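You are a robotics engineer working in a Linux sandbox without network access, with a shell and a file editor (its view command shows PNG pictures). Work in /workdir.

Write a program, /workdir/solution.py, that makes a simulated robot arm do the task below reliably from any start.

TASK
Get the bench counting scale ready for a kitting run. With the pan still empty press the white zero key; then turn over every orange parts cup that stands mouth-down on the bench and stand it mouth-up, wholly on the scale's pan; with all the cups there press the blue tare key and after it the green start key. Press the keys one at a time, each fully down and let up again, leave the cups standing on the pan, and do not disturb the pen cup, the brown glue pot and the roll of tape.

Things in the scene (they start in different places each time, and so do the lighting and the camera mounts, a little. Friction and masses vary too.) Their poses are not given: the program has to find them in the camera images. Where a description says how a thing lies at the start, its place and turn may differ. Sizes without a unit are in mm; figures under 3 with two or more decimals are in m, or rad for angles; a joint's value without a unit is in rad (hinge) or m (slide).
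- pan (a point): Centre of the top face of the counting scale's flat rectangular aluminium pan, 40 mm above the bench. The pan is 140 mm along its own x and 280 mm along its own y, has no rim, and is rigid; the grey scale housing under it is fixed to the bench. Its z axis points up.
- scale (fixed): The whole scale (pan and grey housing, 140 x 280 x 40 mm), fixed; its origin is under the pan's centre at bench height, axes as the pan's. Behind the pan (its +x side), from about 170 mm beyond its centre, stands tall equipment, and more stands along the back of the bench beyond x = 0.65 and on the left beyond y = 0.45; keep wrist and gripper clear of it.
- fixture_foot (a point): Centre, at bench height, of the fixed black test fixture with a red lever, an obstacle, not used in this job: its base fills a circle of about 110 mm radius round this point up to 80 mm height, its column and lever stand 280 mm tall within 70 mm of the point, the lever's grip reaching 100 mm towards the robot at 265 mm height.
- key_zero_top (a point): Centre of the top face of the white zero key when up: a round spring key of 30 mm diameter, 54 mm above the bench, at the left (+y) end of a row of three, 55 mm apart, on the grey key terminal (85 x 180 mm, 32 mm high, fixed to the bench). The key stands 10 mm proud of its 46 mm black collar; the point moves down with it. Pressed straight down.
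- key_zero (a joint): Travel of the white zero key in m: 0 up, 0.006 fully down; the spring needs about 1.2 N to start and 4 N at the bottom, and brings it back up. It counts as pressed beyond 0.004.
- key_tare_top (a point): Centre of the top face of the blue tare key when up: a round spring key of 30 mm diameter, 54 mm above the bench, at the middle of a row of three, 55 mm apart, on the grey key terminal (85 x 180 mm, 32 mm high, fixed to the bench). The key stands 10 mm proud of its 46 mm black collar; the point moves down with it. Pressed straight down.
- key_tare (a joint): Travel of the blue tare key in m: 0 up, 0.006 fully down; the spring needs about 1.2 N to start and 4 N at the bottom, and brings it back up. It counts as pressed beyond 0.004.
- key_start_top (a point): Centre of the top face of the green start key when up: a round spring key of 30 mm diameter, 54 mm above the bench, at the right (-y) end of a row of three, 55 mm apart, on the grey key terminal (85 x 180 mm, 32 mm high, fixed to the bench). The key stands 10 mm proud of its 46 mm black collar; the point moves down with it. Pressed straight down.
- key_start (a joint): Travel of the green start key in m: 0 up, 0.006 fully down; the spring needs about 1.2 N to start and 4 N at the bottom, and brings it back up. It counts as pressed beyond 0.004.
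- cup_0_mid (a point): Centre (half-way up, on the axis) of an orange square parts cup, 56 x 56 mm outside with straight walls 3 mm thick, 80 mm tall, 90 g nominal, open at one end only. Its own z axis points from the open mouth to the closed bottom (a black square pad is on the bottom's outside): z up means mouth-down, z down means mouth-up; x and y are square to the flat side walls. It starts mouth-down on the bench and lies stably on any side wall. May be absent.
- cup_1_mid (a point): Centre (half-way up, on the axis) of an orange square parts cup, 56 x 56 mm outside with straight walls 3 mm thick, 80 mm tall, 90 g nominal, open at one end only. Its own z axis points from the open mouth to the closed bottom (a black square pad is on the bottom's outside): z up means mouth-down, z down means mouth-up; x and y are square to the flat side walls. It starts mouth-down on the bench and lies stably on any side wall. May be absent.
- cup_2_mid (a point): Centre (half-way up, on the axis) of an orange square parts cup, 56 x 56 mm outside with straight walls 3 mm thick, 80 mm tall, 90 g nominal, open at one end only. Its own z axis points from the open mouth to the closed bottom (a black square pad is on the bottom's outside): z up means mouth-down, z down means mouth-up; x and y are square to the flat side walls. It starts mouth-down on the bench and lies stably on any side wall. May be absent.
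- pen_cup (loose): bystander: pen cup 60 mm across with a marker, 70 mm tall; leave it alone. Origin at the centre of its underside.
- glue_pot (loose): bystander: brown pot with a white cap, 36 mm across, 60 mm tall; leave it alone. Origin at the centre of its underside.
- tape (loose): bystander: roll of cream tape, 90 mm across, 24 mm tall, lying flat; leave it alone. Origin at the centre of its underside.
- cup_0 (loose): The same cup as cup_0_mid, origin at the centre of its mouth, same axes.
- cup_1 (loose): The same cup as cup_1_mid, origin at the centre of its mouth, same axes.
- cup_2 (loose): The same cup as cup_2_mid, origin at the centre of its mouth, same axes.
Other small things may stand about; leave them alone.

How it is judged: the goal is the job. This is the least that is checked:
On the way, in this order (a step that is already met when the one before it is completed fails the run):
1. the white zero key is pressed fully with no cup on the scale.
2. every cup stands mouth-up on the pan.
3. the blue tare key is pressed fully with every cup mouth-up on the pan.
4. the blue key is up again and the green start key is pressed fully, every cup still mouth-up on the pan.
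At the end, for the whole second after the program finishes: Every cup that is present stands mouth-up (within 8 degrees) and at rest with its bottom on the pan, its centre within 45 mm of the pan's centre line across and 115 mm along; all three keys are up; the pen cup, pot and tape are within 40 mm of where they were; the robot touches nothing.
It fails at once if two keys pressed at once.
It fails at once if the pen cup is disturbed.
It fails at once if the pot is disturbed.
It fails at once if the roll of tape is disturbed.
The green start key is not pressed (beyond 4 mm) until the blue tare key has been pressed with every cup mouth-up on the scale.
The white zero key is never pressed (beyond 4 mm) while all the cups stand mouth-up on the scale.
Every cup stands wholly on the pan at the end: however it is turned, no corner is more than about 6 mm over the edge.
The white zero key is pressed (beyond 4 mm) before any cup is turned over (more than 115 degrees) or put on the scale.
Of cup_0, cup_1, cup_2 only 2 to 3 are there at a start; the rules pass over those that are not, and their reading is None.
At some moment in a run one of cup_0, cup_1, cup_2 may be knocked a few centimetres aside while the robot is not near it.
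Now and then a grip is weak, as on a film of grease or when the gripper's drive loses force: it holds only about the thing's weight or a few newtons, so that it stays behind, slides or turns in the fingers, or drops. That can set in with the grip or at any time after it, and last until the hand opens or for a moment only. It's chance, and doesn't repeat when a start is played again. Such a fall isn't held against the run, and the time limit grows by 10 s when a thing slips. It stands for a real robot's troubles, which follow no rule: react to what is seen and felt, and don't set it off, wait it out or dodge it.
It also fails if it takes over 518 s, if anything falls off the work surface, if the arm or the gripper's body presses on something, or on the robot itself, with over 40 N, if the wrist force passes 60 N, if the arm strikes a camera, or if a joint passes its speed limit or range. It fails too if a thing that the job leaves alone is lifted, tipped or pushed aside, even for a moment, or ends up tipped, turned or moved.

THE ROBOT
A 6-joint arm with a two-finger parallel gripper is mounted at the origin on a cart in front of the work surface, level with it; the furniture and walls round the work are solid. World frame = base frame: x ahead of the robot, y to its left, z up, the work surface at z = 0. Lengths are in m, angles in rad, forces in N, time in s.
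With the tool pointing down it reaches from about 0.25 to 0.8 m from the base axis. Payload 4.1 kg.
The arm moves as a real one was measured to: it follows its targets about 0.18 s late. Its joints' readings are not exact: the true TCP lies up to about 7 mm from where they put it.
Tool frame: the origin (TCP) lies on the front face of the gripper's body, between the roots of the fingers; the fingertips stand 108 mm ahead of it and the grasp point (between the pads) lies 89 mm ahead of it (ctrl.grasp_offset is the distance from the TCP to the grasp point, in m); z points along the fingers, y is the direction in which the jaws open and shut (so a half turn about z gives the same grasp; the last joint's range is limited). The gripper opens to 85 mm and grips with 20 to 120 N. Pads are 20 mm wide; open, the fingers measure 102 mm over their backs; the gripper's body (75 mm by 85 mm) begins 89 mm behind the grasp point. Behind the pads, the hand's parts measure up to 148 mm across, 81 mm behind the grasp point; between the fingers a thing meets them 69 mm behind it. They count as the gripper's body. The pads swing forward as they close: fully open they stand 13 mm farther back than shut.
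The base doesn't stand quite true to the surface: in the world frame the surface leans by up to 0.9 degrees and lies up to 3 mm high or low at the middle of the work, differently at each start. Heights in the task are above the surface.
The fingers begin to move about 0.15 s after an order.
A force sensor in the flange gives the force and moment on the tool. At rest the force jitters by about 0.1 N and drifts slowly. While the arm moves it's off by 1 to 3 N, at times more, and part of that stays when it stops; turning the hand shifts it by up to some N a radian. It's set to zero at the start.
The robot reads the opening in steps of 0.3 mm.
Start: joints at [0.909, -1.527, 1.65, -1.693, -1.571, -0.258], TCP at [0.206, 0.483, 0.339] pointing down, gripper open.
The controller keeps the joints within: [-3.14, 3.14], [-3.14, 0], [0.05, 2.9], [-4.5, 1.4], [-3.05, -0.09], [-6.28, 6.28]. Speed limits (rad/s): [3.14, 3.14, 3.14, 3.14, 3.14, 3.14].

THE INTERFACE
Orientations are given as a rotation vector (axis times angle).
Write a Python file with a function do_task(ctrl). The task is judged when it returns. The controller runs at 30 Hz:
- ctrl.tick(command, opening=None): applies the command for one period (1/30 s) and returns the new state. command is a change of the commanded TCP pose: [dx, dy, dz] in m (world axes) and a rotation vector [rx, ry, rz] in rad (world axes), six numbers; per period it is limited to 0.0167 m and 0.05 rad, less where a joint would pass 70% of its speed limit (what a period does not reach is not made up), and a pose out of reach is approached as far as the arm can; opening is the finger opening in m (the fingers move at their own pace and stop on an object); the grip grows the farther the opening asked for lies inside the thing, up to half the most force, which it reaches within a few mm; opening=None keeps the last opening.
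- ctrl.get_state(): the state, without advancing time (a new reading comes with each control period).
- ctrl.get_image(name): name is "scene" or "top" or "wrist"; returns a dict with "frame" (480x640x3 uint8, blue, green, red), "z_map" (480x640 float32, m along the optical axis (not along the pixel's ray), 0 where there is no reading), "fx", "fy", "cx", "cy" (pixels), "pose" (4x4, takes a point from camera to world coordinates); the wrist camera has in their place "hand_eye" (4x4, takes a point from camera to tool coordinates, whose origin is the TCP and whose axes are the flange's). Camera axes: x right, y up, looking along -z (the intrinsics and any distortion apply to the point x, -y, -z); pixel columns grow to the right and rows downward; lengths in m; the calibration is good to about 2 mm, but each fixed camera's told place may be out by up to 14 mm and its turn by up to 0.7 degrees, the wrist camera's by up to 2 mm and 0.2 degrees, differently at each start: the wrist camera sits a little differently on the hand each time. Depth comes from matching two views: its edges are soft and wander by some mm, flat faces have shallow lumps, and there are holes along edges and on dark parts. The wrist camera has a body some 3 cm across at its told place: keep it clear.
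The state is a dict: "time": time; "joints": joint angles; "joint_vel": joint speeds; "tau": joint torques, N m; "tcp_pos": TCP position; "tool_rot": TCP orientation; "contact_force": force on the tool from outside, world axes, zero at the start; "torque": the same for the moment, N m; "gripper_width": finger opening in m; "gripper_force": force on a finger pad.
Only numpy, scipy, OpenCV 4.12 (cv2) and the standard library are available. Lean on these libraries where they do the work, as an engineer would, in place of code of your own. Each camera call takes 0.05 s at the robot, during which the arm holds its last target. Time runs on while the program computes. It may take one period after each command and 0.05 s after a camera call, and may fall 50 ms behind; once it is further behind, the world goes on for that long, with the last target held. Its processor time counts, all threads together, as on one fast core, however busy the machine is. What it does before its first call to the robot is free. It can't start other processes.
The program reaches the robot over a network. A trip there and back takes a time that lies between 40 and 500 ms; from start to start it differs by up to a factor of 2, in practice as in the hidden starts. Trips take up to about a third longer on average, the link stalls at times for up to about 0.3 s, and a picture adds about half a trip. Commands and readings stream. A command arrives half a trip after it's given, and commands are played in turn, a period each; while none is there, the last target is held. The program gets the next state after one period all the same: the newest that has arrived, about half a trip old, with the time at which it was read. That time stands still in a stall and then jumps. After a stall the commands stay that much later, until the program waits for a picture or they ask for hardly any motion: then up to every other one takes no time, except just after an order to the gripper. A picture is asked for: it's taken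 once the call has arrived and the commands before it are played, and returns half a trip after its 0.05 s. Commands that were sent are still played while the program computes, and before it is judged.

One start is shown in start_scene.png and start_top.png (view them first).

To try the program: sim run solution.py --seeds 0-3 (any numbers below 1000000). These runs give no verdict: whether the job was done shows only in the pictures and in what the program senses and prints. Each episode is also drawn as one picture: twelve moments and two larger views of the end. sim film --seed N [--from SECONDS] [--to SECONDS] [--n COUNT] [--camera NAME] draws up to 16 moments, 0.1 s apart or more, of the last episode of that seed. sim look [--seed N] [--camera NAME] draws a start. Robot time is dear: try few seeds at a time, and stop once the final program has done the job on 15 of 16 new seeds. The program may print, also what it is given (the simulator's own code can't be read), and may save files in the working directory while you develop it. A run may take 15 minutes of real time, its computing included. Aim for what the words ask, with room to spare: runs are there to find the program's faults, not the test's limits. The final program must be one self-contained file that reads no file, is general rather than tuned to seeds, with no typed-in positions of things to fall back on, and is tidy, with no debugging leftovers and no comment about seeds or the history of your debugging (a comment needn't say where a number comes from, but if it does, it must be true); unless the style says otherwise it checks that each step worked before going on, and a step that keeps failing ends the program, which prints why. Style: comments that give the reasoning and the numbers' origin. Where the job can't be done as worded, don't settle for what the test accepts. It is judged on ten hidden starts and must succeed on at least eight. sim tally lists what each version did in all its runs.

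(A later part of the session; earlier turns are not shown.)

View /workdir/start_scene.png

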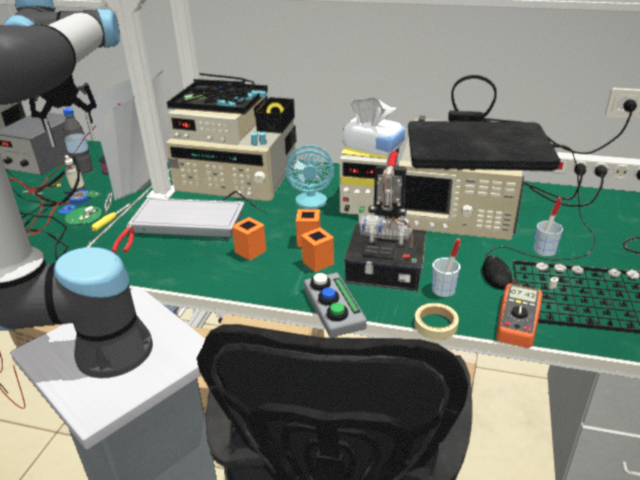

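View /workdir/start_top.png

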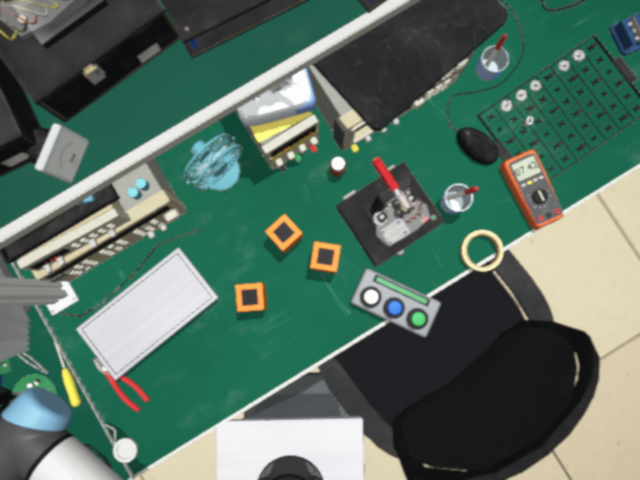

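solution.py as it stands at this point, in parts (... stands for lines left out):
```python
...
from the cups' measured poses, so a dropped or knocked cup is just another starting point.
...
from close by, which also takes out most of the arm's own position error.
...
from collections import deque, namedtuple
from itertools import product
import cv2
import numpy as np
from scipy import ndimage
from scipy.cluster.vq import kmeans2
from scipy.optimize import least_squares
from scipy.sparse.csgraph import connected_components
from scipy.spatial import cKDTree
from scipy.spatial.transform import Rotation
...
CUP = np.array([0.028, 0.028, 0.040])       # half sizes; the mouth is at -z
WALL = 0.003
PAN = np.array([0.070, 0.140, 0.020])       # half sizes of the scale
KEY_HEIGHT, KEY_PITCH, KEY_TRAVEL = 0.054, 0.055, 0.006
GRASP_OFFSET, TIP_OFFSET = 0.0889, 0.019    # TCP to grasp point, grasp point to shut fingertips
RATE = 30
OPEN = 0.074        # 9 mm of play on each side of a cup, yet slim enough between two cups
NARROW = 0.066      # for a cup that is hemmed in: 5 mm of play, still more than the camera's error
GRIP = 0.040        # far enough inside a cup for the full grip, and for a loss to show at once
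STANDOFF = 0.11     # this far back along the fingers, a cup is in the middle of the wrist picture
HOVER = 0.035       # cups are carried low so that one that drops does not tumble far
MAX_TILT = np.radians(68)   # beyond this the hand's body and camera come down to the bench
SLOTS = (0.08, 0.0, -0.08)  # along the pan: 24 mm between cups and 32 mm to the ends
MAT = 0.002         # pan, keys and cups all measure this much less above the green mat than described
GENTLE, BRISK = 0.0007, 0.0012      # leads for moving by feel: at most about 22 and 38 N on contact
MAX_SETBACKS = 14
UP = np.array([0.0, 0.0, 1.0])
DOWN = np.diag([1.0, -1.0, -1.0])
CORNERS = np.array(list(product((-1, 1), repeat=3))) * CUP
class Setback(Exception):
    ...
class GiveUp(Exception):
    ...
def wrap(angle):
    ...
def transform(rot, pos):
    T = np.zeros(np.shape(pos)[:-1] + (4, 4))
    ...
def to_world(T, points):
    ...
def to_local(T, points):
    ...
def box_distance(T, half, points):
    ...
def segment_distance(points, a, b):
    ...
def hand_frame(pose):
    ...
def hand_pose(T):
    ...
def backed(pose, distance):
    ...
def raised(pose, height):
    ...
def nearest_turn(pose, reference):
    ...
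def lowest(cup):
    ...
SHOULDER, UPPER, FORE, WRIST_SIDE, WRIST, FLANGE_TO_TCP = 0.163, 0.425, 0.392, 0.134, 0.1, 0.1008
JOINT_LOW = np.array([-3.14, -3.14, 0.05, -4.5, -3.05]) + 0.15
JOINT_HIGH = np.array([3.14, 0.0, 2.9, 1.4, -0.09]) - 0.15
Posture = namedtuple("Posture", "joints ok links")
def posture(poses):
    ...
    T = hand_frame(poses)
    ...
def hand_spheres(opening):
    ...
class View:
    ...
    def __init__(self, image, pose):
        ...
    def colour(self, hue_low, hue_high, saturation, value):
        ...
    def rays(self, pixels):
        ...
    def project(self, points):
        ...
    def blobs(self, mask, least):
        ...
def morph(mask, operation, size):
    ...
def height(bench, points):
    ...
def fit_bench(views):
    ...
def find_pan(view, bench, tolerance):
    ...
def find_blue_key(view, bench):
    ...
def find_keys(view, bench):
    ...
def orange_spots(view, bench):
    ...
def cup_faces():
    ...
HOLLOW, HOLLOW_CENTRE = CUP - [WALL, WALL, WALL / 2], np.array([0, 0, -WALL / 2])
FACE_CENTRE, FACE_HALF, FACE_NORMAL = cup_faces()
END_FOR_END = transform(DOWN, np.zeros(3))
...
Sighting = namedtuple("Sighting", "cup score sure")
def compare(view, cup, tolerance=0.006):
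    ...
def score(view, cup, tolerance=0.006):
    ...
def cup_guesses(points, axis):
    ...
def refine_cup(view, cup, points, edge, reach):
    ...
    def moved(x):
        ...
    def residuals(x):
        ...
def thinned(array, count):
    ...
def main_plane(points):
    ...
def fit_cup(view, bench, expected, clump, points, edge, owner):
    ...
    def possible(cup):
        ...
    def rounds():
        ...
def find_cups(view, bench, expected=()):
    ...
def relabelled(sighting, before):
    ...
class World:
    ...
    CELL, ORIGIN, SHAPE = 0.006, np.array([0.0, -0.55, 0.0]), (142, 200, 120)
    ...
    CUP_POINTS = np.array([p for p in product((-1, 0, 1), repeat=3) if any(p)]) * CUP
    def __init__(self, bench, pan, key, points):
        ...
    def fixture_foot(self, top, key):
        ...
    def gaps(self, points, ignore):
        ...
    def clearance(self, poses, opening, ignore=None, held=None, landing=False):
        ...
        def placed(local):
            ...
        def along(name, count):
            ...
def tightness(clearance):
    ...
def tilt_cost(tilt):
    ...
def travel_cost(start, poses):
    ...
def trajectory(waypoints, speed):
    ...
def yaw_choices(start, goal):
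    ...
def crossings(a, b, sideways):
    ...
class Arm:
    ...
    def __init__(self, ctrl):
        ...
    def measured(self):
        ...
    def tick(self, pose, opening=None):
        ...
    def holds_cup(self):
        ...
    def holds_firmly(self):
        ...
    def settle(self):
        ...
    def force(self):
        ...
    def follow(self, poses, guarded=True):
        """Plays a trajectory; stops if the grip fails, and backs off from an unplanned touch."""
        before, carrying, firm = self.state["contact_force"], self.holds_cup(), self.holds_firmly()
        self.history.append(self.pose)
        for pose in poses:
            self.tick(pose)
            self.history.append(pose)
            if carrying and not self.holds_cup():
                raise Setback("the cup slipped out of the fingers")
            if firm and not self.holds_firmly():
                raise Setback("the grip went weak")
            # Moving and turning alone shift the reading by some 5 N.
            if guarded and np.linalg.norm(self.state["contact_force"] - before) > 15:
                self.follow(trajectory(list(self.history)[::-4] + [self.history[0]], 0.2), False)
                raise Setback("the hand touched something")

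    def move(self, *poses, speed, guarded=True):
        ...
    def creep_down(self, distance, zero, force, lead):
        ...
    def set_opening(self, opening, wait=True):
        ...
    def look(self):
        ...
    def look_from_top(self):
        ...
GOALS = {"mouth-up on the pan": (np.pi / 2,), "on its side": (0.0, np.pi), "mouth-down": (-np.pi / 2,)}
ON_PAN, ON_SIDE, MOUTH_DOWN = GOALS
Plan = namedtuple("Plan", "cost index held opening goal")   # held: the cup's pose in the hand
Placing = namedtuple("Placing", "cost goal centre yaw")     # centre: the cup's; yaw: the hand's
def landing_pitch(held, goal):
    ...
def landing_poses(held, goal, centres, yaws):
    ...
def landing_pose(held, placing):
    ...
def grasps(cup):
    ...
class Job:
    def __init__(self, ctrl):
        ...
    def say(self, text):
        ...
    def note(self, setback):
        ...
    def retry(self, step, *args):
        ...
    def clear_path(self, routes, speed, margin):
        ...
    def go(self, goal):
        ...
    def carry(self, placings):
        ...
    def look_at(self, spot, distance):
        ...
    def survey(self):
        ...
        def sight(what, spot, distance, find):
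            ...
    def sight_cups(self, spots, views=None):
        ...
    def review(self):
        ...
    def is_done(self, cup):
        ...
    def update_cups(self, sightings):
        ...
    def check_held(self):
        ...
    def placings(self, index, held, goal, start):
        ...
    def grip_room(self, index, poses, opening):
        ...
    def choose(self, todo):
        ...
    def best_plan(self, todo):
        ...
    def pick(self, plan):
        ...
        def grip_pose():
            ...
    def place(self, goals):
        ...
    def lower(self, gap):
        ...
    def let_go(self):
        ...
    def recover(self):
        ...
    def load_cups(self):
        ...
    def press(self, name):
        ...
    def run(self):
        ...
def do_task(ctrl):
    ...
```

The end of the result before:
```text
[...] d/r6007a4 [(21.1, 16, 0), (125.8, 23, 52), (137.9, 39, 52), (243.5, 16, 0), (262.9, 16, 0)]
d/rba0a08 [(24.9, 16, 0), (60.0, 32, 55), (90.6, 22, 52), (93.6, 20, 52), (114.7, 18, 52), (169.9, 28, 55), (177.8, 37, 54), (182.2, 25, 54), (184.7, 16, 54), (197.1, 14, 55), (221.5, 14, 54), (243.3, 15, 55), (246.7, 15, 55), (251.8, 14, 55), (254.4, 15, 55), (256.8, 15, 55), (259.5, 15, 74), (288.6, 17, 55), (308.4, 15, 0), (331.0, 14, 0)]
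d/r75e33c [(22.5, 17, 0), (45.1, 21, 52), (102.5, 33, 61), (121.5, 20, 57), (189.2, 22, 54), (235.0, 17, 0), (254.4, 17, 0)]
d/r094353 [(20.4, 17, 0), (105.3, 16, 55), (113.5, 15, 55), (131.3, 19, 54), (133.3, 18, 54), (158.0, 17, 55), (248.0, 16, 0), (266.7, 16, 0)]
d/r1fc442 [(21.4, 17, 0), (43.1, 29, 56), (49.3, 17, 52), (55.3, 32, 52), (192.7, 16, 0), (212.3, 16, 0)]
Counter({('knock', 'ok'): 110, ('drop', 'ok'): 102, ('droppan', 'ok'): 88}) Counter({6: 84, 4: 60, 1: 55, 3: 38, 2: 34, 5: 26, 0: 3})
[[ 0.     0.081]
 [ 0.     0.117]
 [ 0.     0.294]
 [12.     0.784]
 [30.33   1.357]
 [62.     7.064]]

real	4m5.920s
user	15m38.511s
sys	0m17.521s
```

```bash
cd /workdir; python3 - <<'E'
exec(open('ed.py').read())
rep('''        before, carrying, firm = self.state["contact_force"], self.holds_cup(), self.holds_firmly()
''','''        carrying, firm = self.holds_cup(), self.holds_firmly()
        forces = deque(maxlen=RATE)
''')
rep('''            # Moving and turning alone shift the reading by some 5 N.
            if guarded and np.linalg.norm(self.state["contact_force"] - before) > 15:''','''            # Turning the hand shifts the reading by some N a radian, so a touch is a rise within a second.
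            forces.append(self.state["contact_force"])
            if guarded and np.linalg.norm(forces[-1] - forces[0]) > 15:''')
save()
E
sed -n '1,60p;585,1010p' solution.py | cut -c1-130 | head -c 29000
```

```bash
cd /workdir; wc -l solution.py; sed -n '/# ---- seeing/,$p' solution.py | head -c 29500; awk 'length>120' solution.py | wc -l
```

```text
"""Ready the counting scale: press zero, stand every cup mouth-up on the pan, press tare, start.

The hand is too thick to hold a cup level at bench height, so a cup is turned over in two
quarter turns: gripped with the hand leaning one way and laid on its side with the hand leaning
the other way, then gripped again from the mouth's side and stood on the pan. Each move is chosen
from the cups' measured poses, so a dropped or knocked cup is just another starting point.

The top camera gives the rough layout; all that is touched is measured with the wrist camera
from close by, which also takes out most of the arm's own position error.

A hand pose is (x, y, z, yaw, pitch, roll) of the grasp point. All angles zero is pointing down
with the camera on the +x side; a positive pitch leans the wrist towards the camera's side.
"""
from collections import deque, namedtuple
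from itertools import product

import cv2
import numpy as np
from scipy import ndimage
from scipy.cluster.vq import kmeans2
from scipy.optimize import least_squares
from scipy.sparse.csgraph import connected_components
from scipy.spatial import cKDTree
from scipy.spatial.transform import Rotation

# Sizes from the task description (m).
CUP = np.array([0.028, 0.028, 0.040])       # half sizes; the mouth is at -z
WALL = 0.003
PAN = np.array([0.070, 0.140, 0.020])       # half sizes of the scale
KEY_HEIGHT, KEY_PITCH, KEY_TRAVEL = 0.054, 0.055, 0.006
GRASP_OFFSET, TIP_OFFSET = 0.0889, 0.019    # TCP to grasp point, grasp point to shut fingertips
RATE = 30

OPEN = 0.074        # 9 mm of play on each side of a cup, yet slim enough between two cups
NARROW = 0.066      # for a cup that is hemmed in: 5 mm of play, still more than the camera's error
GRIP = 0.040        # far enough inside a cup for the full grip, and for a loss to show at once
STANDOFF = 0.11     # this far back along the fingers, a cup is in the middle of the wrist picture
HOVER = 0.035       # cups are carried low so that one that drops does not tumble far
MAX_TILT = np.radians(68)   # beyond this the hand's body and camera come down to the bench
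SLOTS = (0.08, 0.0, -0.08)  # along the pan: 24 mm between cups and 32 mm to the ends
MAT = 0.002         # pan, keys and cups all measure this much less above the green mat than described
GENTLE, BRISK = 0.0007, 0.0012      # leads for moving by feel: at most about 22 and 38 N on contact
MAX_SETBACKS = 14

UP = np.array([0.0, 0.0, 1.0])
DOWN = np.diag([1.0, -1.0, -1.0])
CORNERS = np.array(list(product((-1, 1), repeat=3))) * CUP


class Setback(Exception):
    """A step did not work, but can be tried again after a fresh look."""


class GiveUp(Exception):
    """The job cannot be finished."""


# ---------------------------------------------------------------------------------- geometry

def wrap(angle):
                np.minimum(*self.gaps(body_points, ignore)) - body[:, 3]]
        for name, count in (("fore", 9), ("wrist1", 4), ("wrist2", 3), ("wrist3", 3)):
            gaps.append(np.minimum(*self.gaps(along(name, count), ignore)) - links[name][2] - 0.02)
        if held is not None:
            support, other = self.gaps(placed(to_world(held, self.CUP_POINTS)), ignore)
            gaps += [other - 0.005] if landing else [other - 0.005, support - 0.005]
        # The robot against itself
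        hand = np.concatenate([finger_points[:, ::8], body_points], 1)
        for name in ("base", "upper", "fore"):
            a, b, radius = links[name]
            gaps.append(segment_distance(hand, a, b) - np.r_[[0.05] * 4, body[:, 3]] - radius)
            if name != "fore":
                gaps.append(segment_distance(along("wrist2", 3), a, b) - 0.06 - radius)
        a, b, radius = links["wrist1"]
        gaps.append(segment_distance(body_points[:, -1:], a, b) - body[-1, 3] - radius)
        return np.where(ok, np.concatenate(gaps, 1).min(1), -1.0)


def tightness(clearance):
    """Cost of little room: it has faded at about 4 cm."""
    return np.where(clearance > 0, 4 * np.exp(-np.maximum(clearance, 0) / 0.012), np.inf)


def tilt_cost(tilt):
    """Least in sum when a quarter turn is shared evenly between gripping and setting down."""
    return np.where(np.abs(tilt) < MAX_TILT, 0.2 * (np.abs(tilt) / (np.pi / 4)) ** 4, np.inf)


def travel_cost(start, poses):
    return (2 * np.linalg.norm(poses[..., :3] - start[:3], axis=-1)
            + 0.15 * np.abs(wrap(poses[..., 3] - start[3])))


# ------------------------------------------------------------------------------------ motion

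def trajectory(waypoints, speed):
    """One pose a period through the waypoints, with the corners rounded and soft ends.

    Turning is kept to 4 rad/s per m/s and the joints to 1.3 rad/s, well inside the controller's
    limits, so that it plays every command in full.
    """
    path = np.vstack([np.linspace(a, b, 12, endpoint=False) for a, b in zip(waypoints, waypoints[1:])]
                     + [waypoints[-1]])
    step = np.diff(path, axis=0)
    joint_step = np.abs(np.diff(posture(path).joints, axis=0)).max(1)
    dt = np.max([np.linalg.norm(step[:, :3], axis=1) / speed,
                 np.linalg.norm(step[:, 3:], axis=1) / min(4 * speed, 1.1), joint_step / 1.3], axis=0)
    t = np.r_[0, np.cumsum(dt + 1e-6)]
    ticks = np.arange(-6, t[-1] * RATE + 7) / RATE
    poses = np.column_stack([np.interp(ticks, t, column) for column in path.T])
    for _ in range(2):
        poses = ndimage.uniform_filter1d(poses, 7, axis=0, mode="nearest")
    return poses


def yaw_choices(start, goal):
    """The goal reached by turning either way round, as far as the last joint's range allows."""
    ends = [nearest_turn(goal, start) + [0, 0, 0, 2 * np.pi * turns, 0, 0] for turns in (-1, 0, 1)]
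    return [end for end in ends
            if abs(posture(end[None]).joints[0, 5]) < 4.8 and abs(end[3] - start[3]) < 2 * np.pi]


def crossings(a, b, sideways):
    """Simple ways from one pose to another at the same height, as lists of the poses in between."""
    upright = np.array([1, 1, 1, 1, 0, 0])
    # The room is widest 0.4 m from the base, between the robot and the equipment.
    middle = (a + b) / 2 * upright
    middle[:2] *= 0.4 / np.hypot(*middle[:2])
    # With the hand upright on the way, the wrist does not swing wide as it turns.
    ways = [[], [middle], [(a + (b - a) * f) * upright for f in (0.25, 0.75)]]
    if sideways:        # round a neighbour: turning before, after, or at a point to one side
        ways += [[np.r_[a[:3], b[3:]]], [np.r_[b[:3], a[3:]]]]
        for shift in ((0, 0), (0.07, 0), (-0.07, 0), (0, 0.07), (0, -0.07)):
            via = (a + b)[:3] / 2 + [*shift, 0]
            ways.append([np.r_[via, a[3:]], np.r_[via, b[3:]]])
    return ways


class Arm:
    """Streams poses to the controller and watches the late-arriving readings."""

    def __init__(self, ctrl):
        self.ctrl, self.state = ctrl, ctrl.get_state()
        self.pose = hand_pose(self.measured())
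        self.opening = self.state["gripper_width"]
        self.history = deque(maxlen=45)

    def measured(self):
        rot = Rotation.from_rotvec(self.state["tool_rot"]).as_matrix()
        return transform(rot, self.state["tcp_pos"] + GRASP_OFFSET * rot[:, 2])

    def tick(self, pose, opening=None):
        a, b = hand_frame(self.pose), hand_frame(pose)
        shift = b[:3, 3] - a[:3, 3] - GRASP_OFFSET * (b[:3, 2] - a[:3, 2])
        turn = Rotation.from_matrix(b[:3, :3] @ a[:3, :3].T).as_rotvec()
        self.state = self.ctrl.tick(np.r_[shift, turn], opening)
        self.pose = pose

    def holds_cup(self):
        return self.opening == GRIP and self.state["gripper_width"] > 2 * CUP[0] - 0.006

    def holds_firmly(self):
        """A sound grip reads about 63 N on a pad."""
        return self.holds_cup() and self.state["gripper_force"] > 40

    def settle(self):
        """Waits until the readings show the arm at rest at the commanded pose."""
        target = hand_frame(self.pose)
        for _ in range(3 * RATE):
            self.tick(self.pose)
            error = self.measured() - target
            if (np.abs(error[:3, 3]).max() < 0.0003 and np.abs(error[:3, :3]).max() < 0.001
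                    and np.abs(self.state["joint_vel"]).max() < 0.015):
                return

    def force(self):
        readings = []
        for _ in range(5):
            self.tick(self.pose)
            readings.append(self.state["contact_force"])
        return np.mean(readings, 0)

    def follow(self, poses, guarded=True):
        """Plays a trajectory; stops if the grip fails, and backs off from an unplanned touch."""
        carrying, firm = self.holds_cup(), self.holds_firmly()
        forces = deque(maxlen=RATE)
        self.history.append(self.pose)
        for pose in poses:
            self.tick(pose)
            self.history.append(pose)
            if carrying and not self.holds_cup():
                raise Setback("the cup slipped out of the fingers")
            if firm and not self.holds_firmly():
                raise Setback("the grip went weak")
            # Turning the hand shifts the reading by some N a radian, so a touch is a rise within a second.
            forces.append(self.state["contact_force"])
            if guarded and np.linalg.norm(forces[-1] - forces[0]) > 15:
                self.follow(trajectory(list(self.history)[::-4] + [self.history[0]], 0.2), False)
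                raise Setback("the hand touched something")

    def move(self, *poses, speed, guarded=True):
        waypoints = [self.pose] + [nearest_turn(p, self.pose) for p in poses]
        self.follow(trajectory(waypoints, speed), guarded)

    def creep_down(self, distance, zero, force, lead):
        """Goes down until the surface pushes back with this force; tells whether it did.

        Against something rigid the arm builds up as much as 32 N per mm, and readings can be a second
        old. So the command never gets farther than lead ahead of the last reading, which bounds
        the force whatever the link does.
        """
        end, carrying = self.pose[2] - distance, self.holds_cup()
        for _ in range(int((2 * distance / lead + 2) * RATE)):
            if self.state["contact_force"][2] - zero[2] > force:
                return True
            z = self.measured()[2, 3]
            if z < end or carrying != self.holds_cup():
                break
            self.tick(raised(self.pose, np.clip(z - lead - self.pose[2], -lead / 8, 0)))
        return False

    def set_opening(self, opening, wait=True):
        """Orders an opening and waits until the fingers are there, or have stopped on something."""
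        start = self.state["gripper_width"]
        if opening == GRIP:
            # The pads swing forward as they shut: at full speed they would ram the cup into the bench.
            for width in np.linspace(0.064, 0.051, 26):
                self.tick(self.pose, width)
        self.opening = opening
        self.tick(self.pose, opening)
        last, since = self.state["gripper_width"], self.state["time"]
        for _ in range(4 * RATE if wait else 0):
            width, now = self.state["gripper_width"], self.state["time"]
            if abs(width - last) > 0.0004:
                last, since = width, now
            if abs(width - opening) < 0.0015 or (abs(width - start) > 0.003 and now - since > 0.7):
                return
            self.tick(self.pose)

    def look(self):
        self.settle()
        image = self.ctrl.get_image("wrist")
        tool = self.measured() @ transform(np.eye(3), -GRASP_OFFSET * UP)
        return View(image, tool @ image["hand_eye"])

    def look_from_top(self):
        image = self.ctrl.get_image("top")
        return View(image, image["pose"])


# ----------------------------------------------------------------------------------- the job

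# The ways to set a cup down, best first, each with the elevations its mouth may then have
GOALS = {"mouth-up on the pan": (np.pi / 2,), "on its side": (0.0, np.pi), "mouth-down": (-np.pi / 2,)}
ON_PAN, ON_SIDE, MOUTH_DOWN = GOALS
Plan = namedtuple("Plan", "cost index held opening goal")   # held: the cup's pose in the hand
Placing = namedtuple("Placing", "cost goal centre yaw")     # centre: the cup's; yaw: the hand's


def landing_pitch(held, goal):
    """The smallest pitch of the hand that points the held cup's mouth as the goal asks."""
    elevation = np.arctan2(held[2, 2], -held[0, 2])
    return min((wrap(elevation - e) for e in GOALS[goal]), key=abs)


def landing_poses(held, goal, centres, yaws):
    poses = np.c_[centres, yaws, np.full(len(yaws), landing_pitch(held, goal)), np.zeros(len(yaws))]
    poses[:, :3] -= hand_frame(poses)[:, :3, :3] @ held[:3, 3]
    return poses


def landing_pose(held, placing):
    return landing_poses(held, placing.goal, [placing.centre], [placing.yaw])[0]


def grasps(cup):
    """Hand frames that pinch two side walls, with a cost for being off centre or out of level."""
    frames, costs = [], []
    for jaw in (cup[:3, 0], -cup[:3, 0], cup[:3, 1], -cup[:3, 1]):
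        if abs(jaw[2]) > 0.72:
            continue
        steepest = jaw * jaw[2] - UP
        steepest /= np.linalg.norm(steepest)
        for lean in np.radians([0, 15, -15, 25, -25, 35, -35, 45, -45, 55, -55, 63, -63]):
            z = np.cos(lean) * steepest + np.sin(lean) * np.cross(jaw, steepest)
            x = np.cross(jaw, z)
            # A grip through the middle is best, as gravity has no lever to turn the cup there;
            # the others are for cups that lie close to something.
            for back, aside in ((0, 0), (0.012, 0), (0.026, 0), (0.034, 0), (0.008, 0.018), (0.008, -0.018)):
                frames.append(transform(np.c_[x, jaw, z], cup[:3, 3] - back * z + aside * x))
                costs.append(100 * np.hypot(back, aside) + 2 * abs(jaw[2]))
    return np.array(frames), np.array(costs)


class Job:
    def __init__(self, ctrl):
        self.arm = Arm(ctrl)
        self.setbacks = 0
        self.count = 0          # cups in this run
        self.handled = None     # number of the cup in or at the hand
        self.held = None        # its pose in the hand
        self.play = OPEN        # the opening that there is room for round it
        self.failed = []        # hand frames of the grips that have come to nothing

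    def say(self, text):
        print(f"{self.arm.state['time']:6.1f} s  {text}")

    def note(self, setback):
        self.say(f"setback: {setback}")
        self.setbacks += 1
        if self.setbacks > MAX_SETBACKS:
            raise GiveUp(f"too many setbacks, the last being: {setback}")

    def retry(self, step, *args):
        for _ in range(3):
            try:
                return step(*args)
            except Setback as setback:
                self.note(setback)
                reason = setback
        raise GiveUp(f"three times over, {reason}")

    # ---- getting about

    def clear_path(self, routes, speed, margin):
        """The quickest of the routes that keeps this margin, as a trajectory, or None."""
        opening = 2 * CUP[0] if self.held is not None else max(self.arm.opening, self.arm.state["gripper_width"])
        for path in sorted((trajectory(route, speed) for route in routes), key=len):
            room = self.world.clearance(path[::2], opening, self.handled, self.held)
            # The ends may be tight, but the room must grow with the way from them.
            way = np.r_[0, np.cumsum(np.linalg.norm(np.diff(path[::2, :3], axis=0), axis=1))]
            ramp = np.minimum(room[0] + 0.1 * way, max(room[-1], 0) + 0.1 * (way[-1] - way)) - 0.002
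            if (room > np.minimum(ramp, margin)).all():
                return path
        return None

    def go(self, goal):
        """Moves the empty hand to the pose by a simple route, or failing that a random detour."""
        start, rng = self.arm.pose, np.random.default_rng(0)
        routes, detours = [], []
        for end in yaw_choices(start, goal):
            routes.append([start, end])
            low, high = sorted((start[2], end[2]))
            # Crossing below the higher end keeps the wrist under the shelf.
            for z in np.r_[np.arange(low, high, 0.04), high + np.array([0, 0.025, 0.05, 0.08, 0.12, 0.17])]:
                a, b = raised(start, z - start[2]), raised(end, z - end[2])
                routes += [[start, a, *way, b, end] for way in crossings(a, b, False)]
            for _ in range(60):
                a, b = (raised(p, rng.uniform(0, 0.1)) for p in (start, end))
                middle = a + (b - a) * rng.uniform(size=6) + rng.normal(0, [0.07, 0.07, 0.04, 0.3, 0.3, 0])
                detours.append([start, a, middle, b, end])
        for margin, group in product((0.015, 0.0), (routes, detours)):
            path = self.clear_path(group, 0.3, margin)
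            if path is not None:
                return self.arm.follow(path)
        raise Setback("there is no clear route")

    def carry(self, placings):
        """Brings the cup to hover over one of the places, by the lowest way; returns that place.

        If the cup drops, the hand runs on for the link's delay, and coming down on the fallen cup
        would exceed the force limit. So the way is level or uphill, and the descent is by feel.
        """
        arm, start = self.arm, self.arm.pose
        for margin, rise in product((0.01, 0.0), (0, 0.012, 0.03, 0.06, 0.1, 0.15)):
            for placing in placings if rise < 0.02 else placings[:2]:
                hover = raised(landing_pose(self.held, placing), HOVER)
                z = max(start[2], hover[2]) + rise
                down = np.linspace(raised(hover, z - hover[2]), hover, 8)
                if self.world.clearance(down, 2 * CUP[0], self.handled, self.held).min() < 0:
                    continue
                a, routes = raised(start, z - start[2]), []
                for b in yaw_choices(start, down[0]):
                    routes += [[start, b]] + [[start, a, *way, b] for way in crossings(a, b, True)]
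                path = self.clear_path(routes, 0.2, margin)
                if path is None:
                    continue
                arm.follow(path)
                # From 45 mm higher the fingertips still clear a fallen cup; from the hover a cup
                # cannot get out from between them.
                if z > hover[2] + 0.045:
                    arm.move(raised(arm.pose, hover[2] + 0.045 - z), speed=0.1)
                if z > hover[2] + 0.005:
                    arm.settle()
                    arm.creep_down(arm.pose[2] - hover[2] - 0.003, arm.force(), 4.0, BRISK)
                return placing
        raise Setback("there is no clear route for the cup")

    def look_at(self, spot, distance):
        """A picture with the spot mid-way in the part that the fingers leave free.

        The picture's width lies along the pan, the way the work is spread out, if there is room.
        """
        pan_yaw = np.arctan2(self.world.pan[1, 0], self.world.pan[0, 0])
        options = np.array(list(product((0, -0.5, 0.5, -1, 1, -1.6, 1.6, np.pi),
                                        (0, -0.15, -0.3, -0.5, 0.2, 0.4), (0, 0.05, 0.1))))
        turn, pitch, nearer = options.T
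        poses = np.c_[np.tile(spot, (len(options), 1)), pan_yaw + turn, pitch, 0 * turn]
        # The camera is 66 mm to the side of the grasp point and 170 mm behind it.
        poses[:, :3] -= 0.066 * hand_frame(poses)[:, :3, 0]
        poses = backed(poses, (distance - nearer - 0.17)[:, None])
        cost = tightness(self.world.clearance(poses, 0.085)) + np.abs(turn) + 2 * np.abs(pitch) + 10 * nearer
        if not np.isfinite(cost.min()):
            raise Setback("there is no room to look")
        self.go(poses[cost.argmin()])
        return self.arm.look()

    # ---- seeing

    def survey(self):
        """Finds scale, keys and cups and maps the obstacles."""
        top = self.arm.look_from_top()
        top_bench = fit_bench([top])
        rough_pan, rough_key = find_pan(top, top_bench, 0.012), find_blue_key(top, top_bench)
        spots = orange_spots(top, top_bench)
        if rough_pan is None or rough_key is None or not spots:
            raise GiveUp("the top camera does not show the scale, the keys and a cup")
        # Among the equipment at the back even blurred readings count: the wire fan gives no others.
        back = (top.depth > 0) & (top.points[..., 0] > 0.62) & (top.points[..., 2] < 0.3)
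        far = top.points[top.solid | back]
        far[:, 2] = height(top_bench, far)
        far = far[far[:, 2] > 0.02]
        for a, b, radius in posture(self.arm.pose[None]).links.values():        # the robot itself
            far = far[segment_distance(far[None], a, b)[0] > radius + 0.1]
        far = far[np.linalg.norm(far - backed(self.arm.pose, 0.1)[:3], axis=1) > 0.17]
        self.world = World(np.zeros(3), rough_pan, rough_key, far)

        def sight(what, spot, distance, find):
            view = self.look_at(spot, distance)
            result = find(view, fit_bench([view]))
            if result is None:
                raise Setback(f"the wrist camera does not show the {what}")
            views.append(view)
            return result

        views = []
        pan = self.retry(sight, "pan", rough_pan[:3, 3], 0.42, lambda v, b: find_pan(v, b, 0.005))
        self.world.bench = fit_bench(views)
        cups = self.sight_cups(spots, views)
        self.keys = self.retry(sight, "keys", rough_key, 0.33, find_keys)
        self.count = len(cups)
        bench = fit_bench(views)

        # Shifted onto what the wrist camera saw, the top camera's picture is good to a few mm.
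        shift = (pan[:3, 3] + self.keys["tare"] - rough_pan[:3, 3] - rough_key) / 2 * [1, 1, 0]
        far += shift
        near = np.vstack([v.points[v.solid & ~morph((v.depth > 0) & (v.depth < 0.2), cv2.MORPH_DILATE, 15)
                                   & ~morph(v.orange, cv2.MORPH_DILATE, 9)][::2] for v in views])
        near = near[(height(bench, near) > 0.012) & (np.hypot(near[:, 0], near[:, 1]) > 0.25)]
        _, cell_of, counts = np.unique(np.rint(near / World.CELL) @ [1, 1e3, 1e6],
                                       return_inverse=True, return_counts=True)
        near = near[counts[cell_of] > 2]        # stray readings come singly
        for cup in cups:
            near = near[box_distance(cup, CUP, near) > 0.012]
            far = far[box_distance(cup, CUP, far) > 0.035]
        for spot in spots:      # in case a cup was knocked aside between the pictures
            far = far[(np.linalg.norm((far - shift - spot)[:, :2], axis=1) > 0.055) | (far[:, 2] > 0.1)]
            near = near[np.linalg.norm((near - shift - spot)[:, :2], axis=1) > 0.035]
        self.world = World(bench, pan, self.keys["tare"], np.vstack([near, far]))
        self.world.cups = cups

        # Places to turn cups: bare bench, well away from its edge and from all that lies on it
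        bare = top.green | morph(ndimage.binary_fill_holes(top.orange), cv2.MORPH_DILATE, 9)
        room = ndimage.distance_transform_edt(morph(bare, cv2.MORPH_CLOSE, 3))[::10, ::10]
        room = room * top.depth[::10, ::10] / top.focal[0]
        places = top.points[::10, ::10] + shift
        keep = (room > 0.06) & (np.hypot(places[..., 0], places[..., 1]) < 0.68) & top.solid[::10, ::10]
        keep &= height(top_bench, places) < 0.1
        self.places, self.place_room = places[keep], room[keep]
        self.places[:, 2] -= height(bench, self.places)
        self.say(f"found the scale, the keys and {self.count} cups")

    def sight_cups(self, spots, views=None):
        """The cups at or about these spots: one picture of them all, then one of each spot missed."""
        found = []
        middle = (np.min(spots, 0) + np.max(spots, 0)) / 2
        for i, spot in enumerate([middle] + spots):
            if len(found) == self.count > 0:
                break
            if i and any(np.linalg.norm((s.cup[:3, 3] - spot)[:2]) < 0.035 for s in found):
                continue
            try:
                view = self.look_at(np.r_[spot[:2], 0.05], 0.43)
            except Setback as setback:
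                self.note(setback)
                continue
```

```text
1387 solution.py
    # ---- seeing

    def survey(self):
        """Finds scale, keys and cups and maps the obstacles."""
        top = self.arm.look_from_top()
        top_bench = fit_bench([top])
        rough_pan, rough_key = find_pan(top, top_bench, 0.012), find_blue_key(top, top_bench)
        spots = orange_spots(top, top_bench)
        if rough_pan is None or rough_key is None or not spots:
            raise GiveUp("the top camera does not show the scale, the keys and a cup")
        # Among the equipment at the back even blurred readings count: the wire fan gives no others.
        back = (top.depth > 0) & (top.points[..., 0] > 0.62) & (top.points[..., 2] < 0.3)
        far = top.points[top.solid | back]
        far[:, 2] = height(top_bench, far)
        far = far[far[:, 2] > 0.02]
        for a, b, radius in posture(self.arm.pose[None]).links.values():        # the robot itself
            far = far[segment_distance(far[None], a, b)[0] > radius + 0.1]
        far = far[np.linalg.norm(far - backed(self.arm.pose, 0.1)[:3], axis=1) > 0.17]
        self.world = World(np.zeros(3), rough_pan, rough_key, far)

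        def sight(what, spot, distance, find):
            view = self.look_at(spot, distance)
            result = find(view, fit_bench([view]))
            if result is None:
                raise Setback(f"the wrist camera does not show the {what}")
            views.append(view)
            return result

        views = []
        pan = self.retry(sight, "pan", rough_pan[:3, 3], 0.42, lambda v, b: find_pan(v, b, 0.005))
        self.world.bench = fit_bench(views)
        cups = self.sight_cups(spots, views)
        self.keys = self.retry(sight, "keys", rough_key, 0.33, find_keys)
        self.count = len(cups)
        bench = fit_bench(views)

        # Shifted onto what the wrist camera saw, the top camera's picture is good to a few mm.
        shift = (pan[:3, 3] + self.keys["tare"] - rough_pan[:3, 3] - rough_key) / 2 * [1, 1, 0]
        far += shift
        near = np.vstack([v.points[v.solid & ~morph((v.depth > 0) & (v.depth < 0.2), cv2.MORPH_DILATE, 15)
                                   & ~morph(v.orange, cv2.MORPH_DILATE, 9)][::2] for v in views])
        near = near[(height(bench, near) > 0.012) & (np.hypot(near[:, 0], near[:, 1]) > 0.25)]
        _, cell_of, counts = np.unique(np.rint(near / World.CELL) @ [1, 1e3, 1e6],
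                                       return_inverse=True, return_counts=True)
        near = near[counts[cell_of] > 2]        # stray readings come singly
        for cup in cups:
            near = near[box_distance(cup, CUP, near) > 0.012]
            far = far[box_distance(cup, CUP, far) > 0.035]
        for spot in spots:      # in case a cup was knocked aside between the pictures
            far = far[(np.linalg.norm((far - shift - spot)[:, :2], axis=1) > 0.055) | (far[:, 2] > 0.1)]
            near = near[np.linalg.norm((near - shift - spot)[:, :2], axis=1) > 0.035]
        self.world = World(bench, pan, self.keys["tare"], np.vstack([near, far]))
        self.world.cups = cups

        # Places to turn cups: bare bench, well away from its edge and from all that lies on it
        bare = top.green | morph(ndimage.binary_fill_holes(top.orange), cv2.MORPH_DILATE, 9)
        room = ndimage.distance_transform_edt(morph(bare, cv2.MORPH_CLOSE, 3))[::10, ::10]
        room = room * top.depth[::10, ::10] / top.focal[0]
        places = top.points[::10, ::10] + shift
        keep = (room > 0.06) & (np.hypot(places[..., 0], places[..., 1]) < 0.68) & top.solid[::10, ::10]
        keep &= height(top_bench, places) < 0.1
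        self.places, self.place_room = places[keep], room[keep]
        self.places[:, 2] -= height(bench, self.places)
        self.say(f"found the scale, the keys and {self.count} cups")

    def sight_cups(self, spots, views=None):
        """The cups at or about these spots: one picture of them all, then one of each spot missed."""
        found = []
        middle = (np.min(spots, 0) + np.max(spots, 0)) / 2
        for i, spot in enumerate([middle] + spots):
            if len(found) == self.count > 0:
                break
            if i and any(np.linalg.norm((s.cup[:3, 3] - spot)[:2]) < 0.035 for s in found):
                continue
            try:
                view = self.look_at(np.r_[spot[:2], 0.05], 0.43)
            except Setback as setback:
                self.note(setback)
                continue
            if views is not None:
                views.append(view)
            for new in find_cups(view, self.world.bench, self.world.cups):
                same = [s for s in found if np.linalg.norm(s.cup[:3, 3] - new.cup[:3, 3]) < 0.045]
                if all((new.sure, new.score) > (s.sure, s.score) for s in same):
                    found = [s for s in found if not any(s is old for old in same)] + [new]
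        cups = []
        for s in found:
            before = min(self.world.cups, key=lambda c: np.linalg.norm(c[:3, 3] - s.cup[:3, 3]), default=s.cup)
            cups.append(relabelled(s, before))
        return cups

    def review(self):
        """Finds all the cups anew: where they were, or else wherever the top camera sees orange."""
        cups = self.sight_cups([cup[:3, 3] for cup in self.world.cups])
        if len(cups) < self.count:
            self.look_at(self.keys["start"], 0.36)      # over the keys the arm hides nothing
            top = self.arm.look_from_top()
            cups = self.sight_cups(orange_spots(top, fit_bench([top])) + [cup[:3, 3] for cup in cups])
        if len(cups) < self.count:
            raise Setback(f"only {len(cups)} of {self.count} cups can be found")
        self.world.cups, self.count = cups, len(cups)

    def is_done(self, cup):
        """Mouth-up within 5 degrees, down on the pan, every corner at least 6 mm inside its edge."""
        corners = to_local(self.world.pan, to_world(cup, CORNERS))
        return (cup[2, 2] < -np.cos(np.radians(5)) and abs(corners[:, 2].min() - PAN[2]) < 0.01
                and (np.abs(corners[:, :2]) < PAN[:2] - 0.006).all())

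    def update_cups(self, sightings):
        """Moves the known cups to the nearest sightings; returns the numbers of those seen."""
        cups, seen, used = self.world.cups, set(), set()
        pairs = sorted((np.linalg.norm(s.cup[:3, 3] - cup[:3, 3]), i, k)
                       for i, cup in enumerate(cups) if i != self.handled for k, s in enumerate(sightings))
        for distance, i, k in pairs:
            if distance < 0.08 and i not in seen and k not in used:
                cups[i] = relabelled(sightings[k], cups[i])
                seen.add(i)
                used.add(k)
        return seen

    def check_held(self):
        """Measures the cup in the hand; returns how far it has slid and its height over what is below."""
        view = self.arm.look()
        if not self.arm.holds_cup():
            raise Setback("the cup slipped out of the fingers")
        hand = self.arm.measured()
        self.world.cups[self.handled] = hand @ self.held
        sightings = sorted(find_cups(view, self.world.bench, self.world.cups),
                           key=lambda s: np.linalg.norm(s.cup[:3, 3] - hand[:3, 3]))
        # To be the one that is held, a cup must reach the pads, which end 15 mm past the grasp point.
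        if not sightings or box_distance(sightings[0].cup, CUP, hand[:3, 3]) > 0.02:
            raise Setback("the cup in the hand cannot be made out")
        self.update_cups(sightings[1:])
        cup = relabelled(sightings[0], hand @ self.held)
        held = np.linalg.inv(hand) @ cup
        slid = np.linalg.norm(to_world(held, CORNERS) - to_world(self.held, CORNERS), axis=1).max()
        self.held, self.world.cups[self.handled] = held, cup

        # Cup and surface are taken from one picture, so errors of arm and camera mount cancel.
        p = view.points[::3, ::3]
        near = view.solid[::3, ::3] & (np.linalg.norm((p - cup[:3, 3])[..., :2], axis=-1) < 0.12)
        h = height(self.world.bench, p)
        on_bench = near & view.green[::3, ::3] & (np.abs(h) < 0.01)
        on_pan = (near & view.grey[::3, ::3] & (np.abs(h - 2 * PAN[2]) < 0.01)
                  & (np.abs(to_local(self.world.pan, p)[..., :2]) < PAN[:2] - 0.01).all(-1))
        over_pan = (np.abs(to_local(self.world.pan, to_world(cup, CORNERS))[:, :2]) < PAN[:2]).all(1).any()
        surface, nominal = (on_pan, 2 * PAN[2]) if over_pan else (on_bench, 0.0)
        level = np.median(h[surface]) - (0 if over_pan else MAT) if surface.sum() > 30 else nominal
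        return slid, height(self.world.bench, to_world(cup, CORNERS)).min() - level

    # ---- choosing

    def placings(self, index, held, goal, start):
        """Good places and hand yaws to set the held cup down as the goal asks, the best first."""
        world, pitch = self.world, landing_pitch(held, goal)
        if abs(pitch) >= MAX_TILT:
            return []
        pan_yaw = np.arctan2(world.pan[1, 0], world.pan[0, 0])
        if goal == ON_PAN:
            # The slots in turn from the far end; other places only if a stray cup is in the way
            spare = list(product((-0.018, 0, 0.018), np.linspace(-0.09, 0.09, 7)))
            xy = np.array([(0, y) for y in SLOTS] + spare)
            centres = to_world(world.pan, np.c_[xy, np.full(len(xy), PAN[2] + CUP[2])])
            costs = np.r_[0, 2.5, 5, np.full(len(spare), 8.0)]
            turns = np.radians(np.arange(0, 360, 15))
            turn_costs = 1.5 * np.abs(np.sin(2 * turns))      # square to the pan they take least room
        else:
            centres = self.places + UP * (CUP[0] if goal == ON_SIDE else CUP[2])
            costs = 12 * np.maximum(0.12 - self.place_room, 0) + 3 * np.linalg.norm(centres - start[:3], axis=1)
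            for i, cup in enumerate(world.cups):
                if i != index:
                    costs += tightness(box_distance(cup, CUP, centres) - 0.05)
            chosen = np.argsort(costs)[:90:2]
            centres, costs = centres[chosen], costs[chosen]
            turns = np.radians(np.arange(0, 360, 22.5))
            turn_costs = 0 * turns
        centres, yaws = np.repeat(centres, len(turns), 0), np.tile(pan_yaw + turns, len(costs))
        poses = landing_poses(held, goal, centres, yaws)
        cost = np.add.outer(costs, turn_costs).ravel() + tilt_cost(pitch) + travel_cost(start, poses)
        room = world.clearance(poses, OPEN, index, held, landing=True)
        live = np.flatnonzero(np.isfinite(cost + tightness(room)))
        live = live[np.argsort((cost + tightness(room))[live])[:200]]
        if not len(live):
            return []
        poses, centres, yaws, cost = poses[live], centres[live], yaws[live], cost[live]
        cost += tightness(np.minimum.reduce([room[live], world.clearance(backed(poses, 0.07), OPEN, index),
                                             world.clearance(raised(poses, HOVER), OPEN, index, held)]))
        if goal != ON_PAN:
            # There must be room for the next grip as well: from the mouth's side if the cup lies.
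            mouth = -hand_frame(poses)[:, :3, :3] @ held[:3, 2]
            towards = np.arctan2(mouth[:, 1], mouth[:, 0]) if goal == ON_SIDE else yaws
            rooms = []
            for turn, lean in ((0, np.pi / 4), (np.pi, -np.pi / 4)):
                grip = np.c_[centres, towards + turn, np.full(len(live), lean), np.zeros(len(live))]
                rooms.append(np.minimum(world.clearance(grip, OPEN, index),
                                        world.clearance(backed(grip, STANDOFF), OPEN, index)))
            cost += tightness(np.maximum(*rooms))
        good = np.argsort(cost)[:(cost < cost.min() + 1.0).sum()]
        return [Placing(cost[i], goal, centres[i], yaws[i]) for i in thinned(good, 7)]

    def grip_room(self, index, poses, opening):
        way = (poses, backed(poses, STANDOFF / 4), backed(poses, STANDOFF / 2), backed(poses, STANDOFF),
               raised(poses, HOVER))
        return np.minimum.reduce([self.world.clearance(p, opening, index) for p in way])

    def choose(self, todo):
        """The next move: first clear up the pan, so that there is room for the cups still to come."""
        world = self.world
        local = [np.linalg.inv(world.pan) @ cup for cup in world.cups]
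        on_pan = [i for i, cup in enumerate(local) if (np.abs(cup[:2, 3]) < PAN[:2]).all()]
        groups = [[i for i in on_pan if i in todo], todo]
        usual_grip = np.linalg.inv(hand_frame(np.array([0, 0, 0, 0, np.pi / 4, 0]))) @ END_FOR_END
        if not self.placings(None, usual_grip, ON_PAN, self.arm.pose):
            # Cups that fell or were knocked stand well enough, but leave no gap.
            groups.insert(1, [i for i in on_pan if np.abs(local[i][1, 3] - np.array(SLOTS)).min() > 0.008
                              or np.abs(local[i][0, :2]).max() < 0.98])
        plan = next(filter(None, map(self.best_plan, groups)), None)
        if plan is None:
            raise Setback("no cup can be gripped with room to spare")
        return plan

    def best_plan(self, todo):
        """Of these cups the one, with its grip and goal, that brings the job on most safely."""
        for opening in (OPEN, NARROW):
            options = []
            for index in todo:
                cup = self.world.cups[index]
                frames, costs = grasps(cup)
                poses = hand_pose(frames)
                costs += (tightness(self.grip_room(index, poses, opening)) + travel_cost(self.arm.pose, poses)
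                          + tilt_cost(np.arccos(np.clip(-frames[:, 2, 2], -1, 1))))
                for frame in self.failed:       # what has failed is tried another way if possible
                    costs += 1.5 * ((np.abs(frames - frame)[:, :3] < [0.25, 0.25, 0.25, 0.05]).all((1, 2)))
                options += [(cost, index, pose, np.linalg.inv(frame) @ cup)
                            for cost, pose, frame in zip(costs, poses, frames) if np.isfinite(cost)]
            for goal in GOALS:
                ranked = sorted((o[0] + tilt_cost(landing_pitch(o[3], goal)), i) for i, o in enumerate(options))
                plans = []
                for rank, i in ranked[:25]:
                    if not np.isfinite(rank) or len(plans) == 4:
                        break
                    cost, index, pose, held = options[i]
                    for placing in self.placings(index, held, goal, pose)[:1]:
                        plans.append(Plan(cost + placing.cost, index, held, opening, goal))
                if plans:
                    return min(plans, key=lambda plan: plan.cost)
        return None

    # ---- handling cups

    def pick(self, plan):
        """Grips and lifts the cup; False if the close look shows that the grip must be chosen anew."""
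        arm, index = self.arm, plan.index

        def grip_pose():
            return hand_pose(self.world.cups[index] @ np.linalg.inv(plan.held))

        planned = grip_pose()
        self.play = plan.opening
        arm.set_opening(plan.opening, wait=False)
        self.go(backed(planned, STANDOFF))
        arm.set_opening(plan.opening)
        if index not in self.update_cups(find_cups(arm.look(), self.world.bench, self.world.cups)):
            raise Setback("the cup is not where it was")
        pose = nearest_turn(grip_pose(), planned)
        change = np.abs(pose - planned)
        if (change[:3].max() > 0.02 or change[3:].max() > 0.2
                or self.grip_room(index, pose[None], plan.opening)[0] < -0.002):
            return False
        self.handled = index
        arm.move(backed(pose, STANDOFF - 0.015), pose, speed=0.08)
        arm.settle()
        arm.set_opening(GRIP)
        if not arm.holds_cup() or arm.state["gripper_width"] > 2 * CUP[0] + 0.004:
            raise Setback("the fingers did not close on the cup's walls")
        self.held = plan.held
        self.check_held()       # closing has centred the cup
        # Lifted to where a lying cup hovers, a cup has room to turn. The move is unguarded because
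        # shutting the fingers has pressed it to the bench.
        cup = self.world.cups[index]
        lift = HOVER + CUP[0] - min(cup[2, 3] - lowest(cup)[2], CUP[2])
        arm.move(raised(arm.pose, lift), speed=0.1, guarded=False)
        slid, gap = self.check_held()
        if slid > 0.006 or not arm.holds_firmly():      # better to grip afresh than to carry it so
            if gap > 0.003:
                self.lower(min(gap, lift))
            self.let_go()
            raise Setback(f"a weak grip: the cup slid {1000 * slid:.0f} mm as it was lifted")
        return True

    def place(self, goals):
        """Carries the cup to the first goal that is open, and sets it down as it really lies in the hand."""
        self.play = OPEN
        for _ in range(4):
            if not self.arm.holds_firmly():
                raise Setback("the grip is too weak to carry the cup")
            options = (self.placings(self.handled, self.held, goal, self.arm.pose) for goal in goals)
            placings = next(filter(None, options), None)
            if placings is None:
                break
            placing = self.carry(placings)
            slid, gap = self.check_held()
            if slid > 0.01 and gap < 0.006:
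                self.let_go()
                raise Setback("the cup slid down to the surface on the way")
            pose = landing_pose(self.held, placing)
            in_line = np.linalg.norm((pose - self.arm.pose)[:2]) < 0.005 and abs(pose[4] - self.arm.pose[4]) < 0.06
            room = self.world.clearance(pose[None], OPEN, self.handled, self.held, landing=True)[0]
            if in_line and room > -0.003:
                self.lower(gap)
                self.let_go()
                self.say(f"set a cup down {placing.goal}")
                return placing.goal
            self.say("the place is no longer clear" if in_line else f"the cup slid {1000 * slid:.0f} mm on the way")
        raise Setback("there is no way to set the cup down properly")

    def lower(self, gap):
        """Lowers the cup by this gap: the last 12 mm by feel, since it may slide at any time."""
        arm = self.arm
        if 0.017 < gap < HOVER + 0.008 and arm.holds_firmly():
            arm.move(raised(arm.pose, 0.012 - gap), speed=0.05)
            _, gap = self.check_held()
        zero = arm.force()
        if not (gap > 0.003 and arm.creep_down(gap - 0.003, zero, 3.0, BRISK)
                or arm.creep_down(0.006, zero, 3.0, GENTLE)):
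            self.say("no touch felt on setting down; the next look will tell")

    def let_go(self):
        """Opens and draws back, along the fingers if there is room for that, or else upwards."""
        arm = self.arm
        if self.held is not None:
            self.world.cups[self.handled] = arm.measured() @ self.held
        arm.set_opening(self.play)
        exits = np.array([backed(arm.pose, 0.075), raised(arm.pose, 0.075)])
        room = self.world.clearance(exits, self.play, self.handled)
        self.handled = self.held = None
        arm.move(exits[0 if room[0] > min(0, room[1]) else 1], speed=0.12, guarded=False)

    def recover(self):
        """Frees the hand after a setback; a cup still in it is first set down."""
        arm = self.arm
        if self.held is not None and arm.holds_cup():
            try:
                if self.check_held()[1] < 0.006:
                    self.let_go()
                else:
                    self.place(list(GOALS))
            except Setback as setback:
                self.note(setback)
        if self.held is not None and arm.holds_cup():       # the last resort: straight down, by feel
            arm.settle()
            gap = height(self.world.bench, lowest(arm.measured() @ self.held))
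            arm.creep_down(max(gap, 0) + 0.003, arm.force(), 2.0, BRISK)
        if self.handled is not None:
            self.let_go()

    def load_cups(self):
        """Works until a look at all the cups shows them in place; tells whether any had to be moved."""
        moved, look, replans = False, True, 0
        for _ in range(40):
            grip = None
            try:
                if look or all(map(self.is_done, self.world.cups)):
                    self.review()
                todo = [i for i, cup in enumerate(self.world.cups) if not self.is_done(cup)]
                if not todo:
                    return moved
                moved, look = True, False
                plan = self.choose(todo)
                grip = self.world.cups[plan.index] @ np.linalg.inv(plan.held)
                if self.pick(plan):
                    # A cup laid on the bench is checked by the look before its next grip.
                    look = self.place([plan.goal] + [g for g in GOALS if g != plan.goal]) == ON_PAN
                    continue
                self.say("the cup lies otherwise than thought")
                replans += 1
                if replans % 3 == 0:
                    raise Setback("the cups' poses keep changing from look to look")
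            except Setback as setback:
                self.note(setback)
                if grip is not None:
                    self.failed.append(grip)
                self.recover()
                look = True
        raise GiveUp("the cups keep ending up out of place")

    # ---- keys

    def press(self, name):
        """Presses a key to its stop with the shut fingertips and sees it come up again."""
        arm = self.arm
        yaw, pitch = np.array(list(product(np.radians(np.arange(0, 360, 15)), (0, -0.12, 0.12, -0.24, 0.24)))).T
        poses = np.c_[np.tile(self.keys[name], (len(yaw), 1)), yaw, pitch, 0 * yaw]
        # If the hand leans away from the fixture, the lower edge of the 20 mm tips meets the key.
        poses = backed(poses, TIP_OFFSET)
        poses[:, 2] += 0.01 * np.abs(np.sin(pitch))
        # From higher up and a little behind, the fingers hide none of the keys.
        lookouts = raised(poses, 0.09)
        lookouts[:, :3] -= 0.05 * hand_frame(poses)[:, :3, 0]
        room = np.minimum.reduce([self.world.clearance(p, 0) for p in
                                  (raised(poses, 0.035), raised(poses, 0.06), lookouts)])
        row = self.keys["zero"] - self.keys["start"]
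        across = np.abs(np.cos(yaw - np.arctan2(row[1], row[0])))      # the row along the picture's width
        cost = tightness(room) + 4 * np.abs(pitch) + 2 * across + travel_cost(arm.pose, poses)
        if not np.isfinite(cost.min()):
            raise Setback(f"there is no room over the {name} key")
        pose, lookout = poses[cost.argmin()], lookouts[cost.argmin()]
        arm.set_opening(0.0, wait=False)
        self.go(lookout)
        arm.set_opening(0.0)
        keys = find_keys(arm.look(), self.world.bench)
        if keys is None:
            raise Setback("the three keys are not seen up")
        pose[:3] += keys[name] - self.keys[name]
        arm.move(raised(pose, 0.04), raised(pose, 0.006), speed=0.1)
        arm.settle()
        zero = arm.force()
        # The key's seen height may be out by 3 mm, so only the first 2 mm are pressed outright.
        # The stop is found by feel, at twice the 4 N that the spring gives at the bottom.
        arm.move(raised(pose, -0.002), speed=0.015)
        stopped = arm.creep_down(KEY_TRAVEL + 0.004, zero, 8.0, GENTLE)
        arm.force()
        depth = pose[2] - arm.measured()[2, 3]
        # Half-way up again a key still pushes back; anything rigid would have let go.
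        arm.move(raised(arm.pose, KEY_TRAVEL / 2), speed=0.015, guarded=False)
        arm.settle()
        spring = arm.force()[2] - zero[2]
        arm.move(raised(pose, 0.04), lookout, speed=0.12, guarded=False)
        if not stopped or not 0.8 < spring < 6:
            raise Setback(f"the {name} key did not go down to its stop against a spring")
        if find_keys(arm.look(), self.world.bench) is None:
            raise Setback(f"the {name} key is not seen up again")
        self.say(f"pressed {name}: stop at {1000 * depth:.1f} mm, {spring:.1f} N half-way up")

    def run(self):
        self.survey()
        self.retry(self.press, "zero")
        self.load_cups()
        # Tare and start hold only if no cup has been knocked out of place meanwhile.
        for _ in range(3):
            self.retry(self.press, "tare")
            if self.load_cups():
                continue
            self.retry(self.press, "start")
            if not self.load_cups():
                self.say("done: the cups stand mouth-up on the pan; zero, tare and start were pressed")
                return
        raise GiveUp("the cups do not stay on the pan")


def do_task(ctrl):
    job = Job(ctrl)
    try:
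        job.run()
    except (GiveUp, Setback) as reason:
        job.say(f"stopped: {reason}")
0
```

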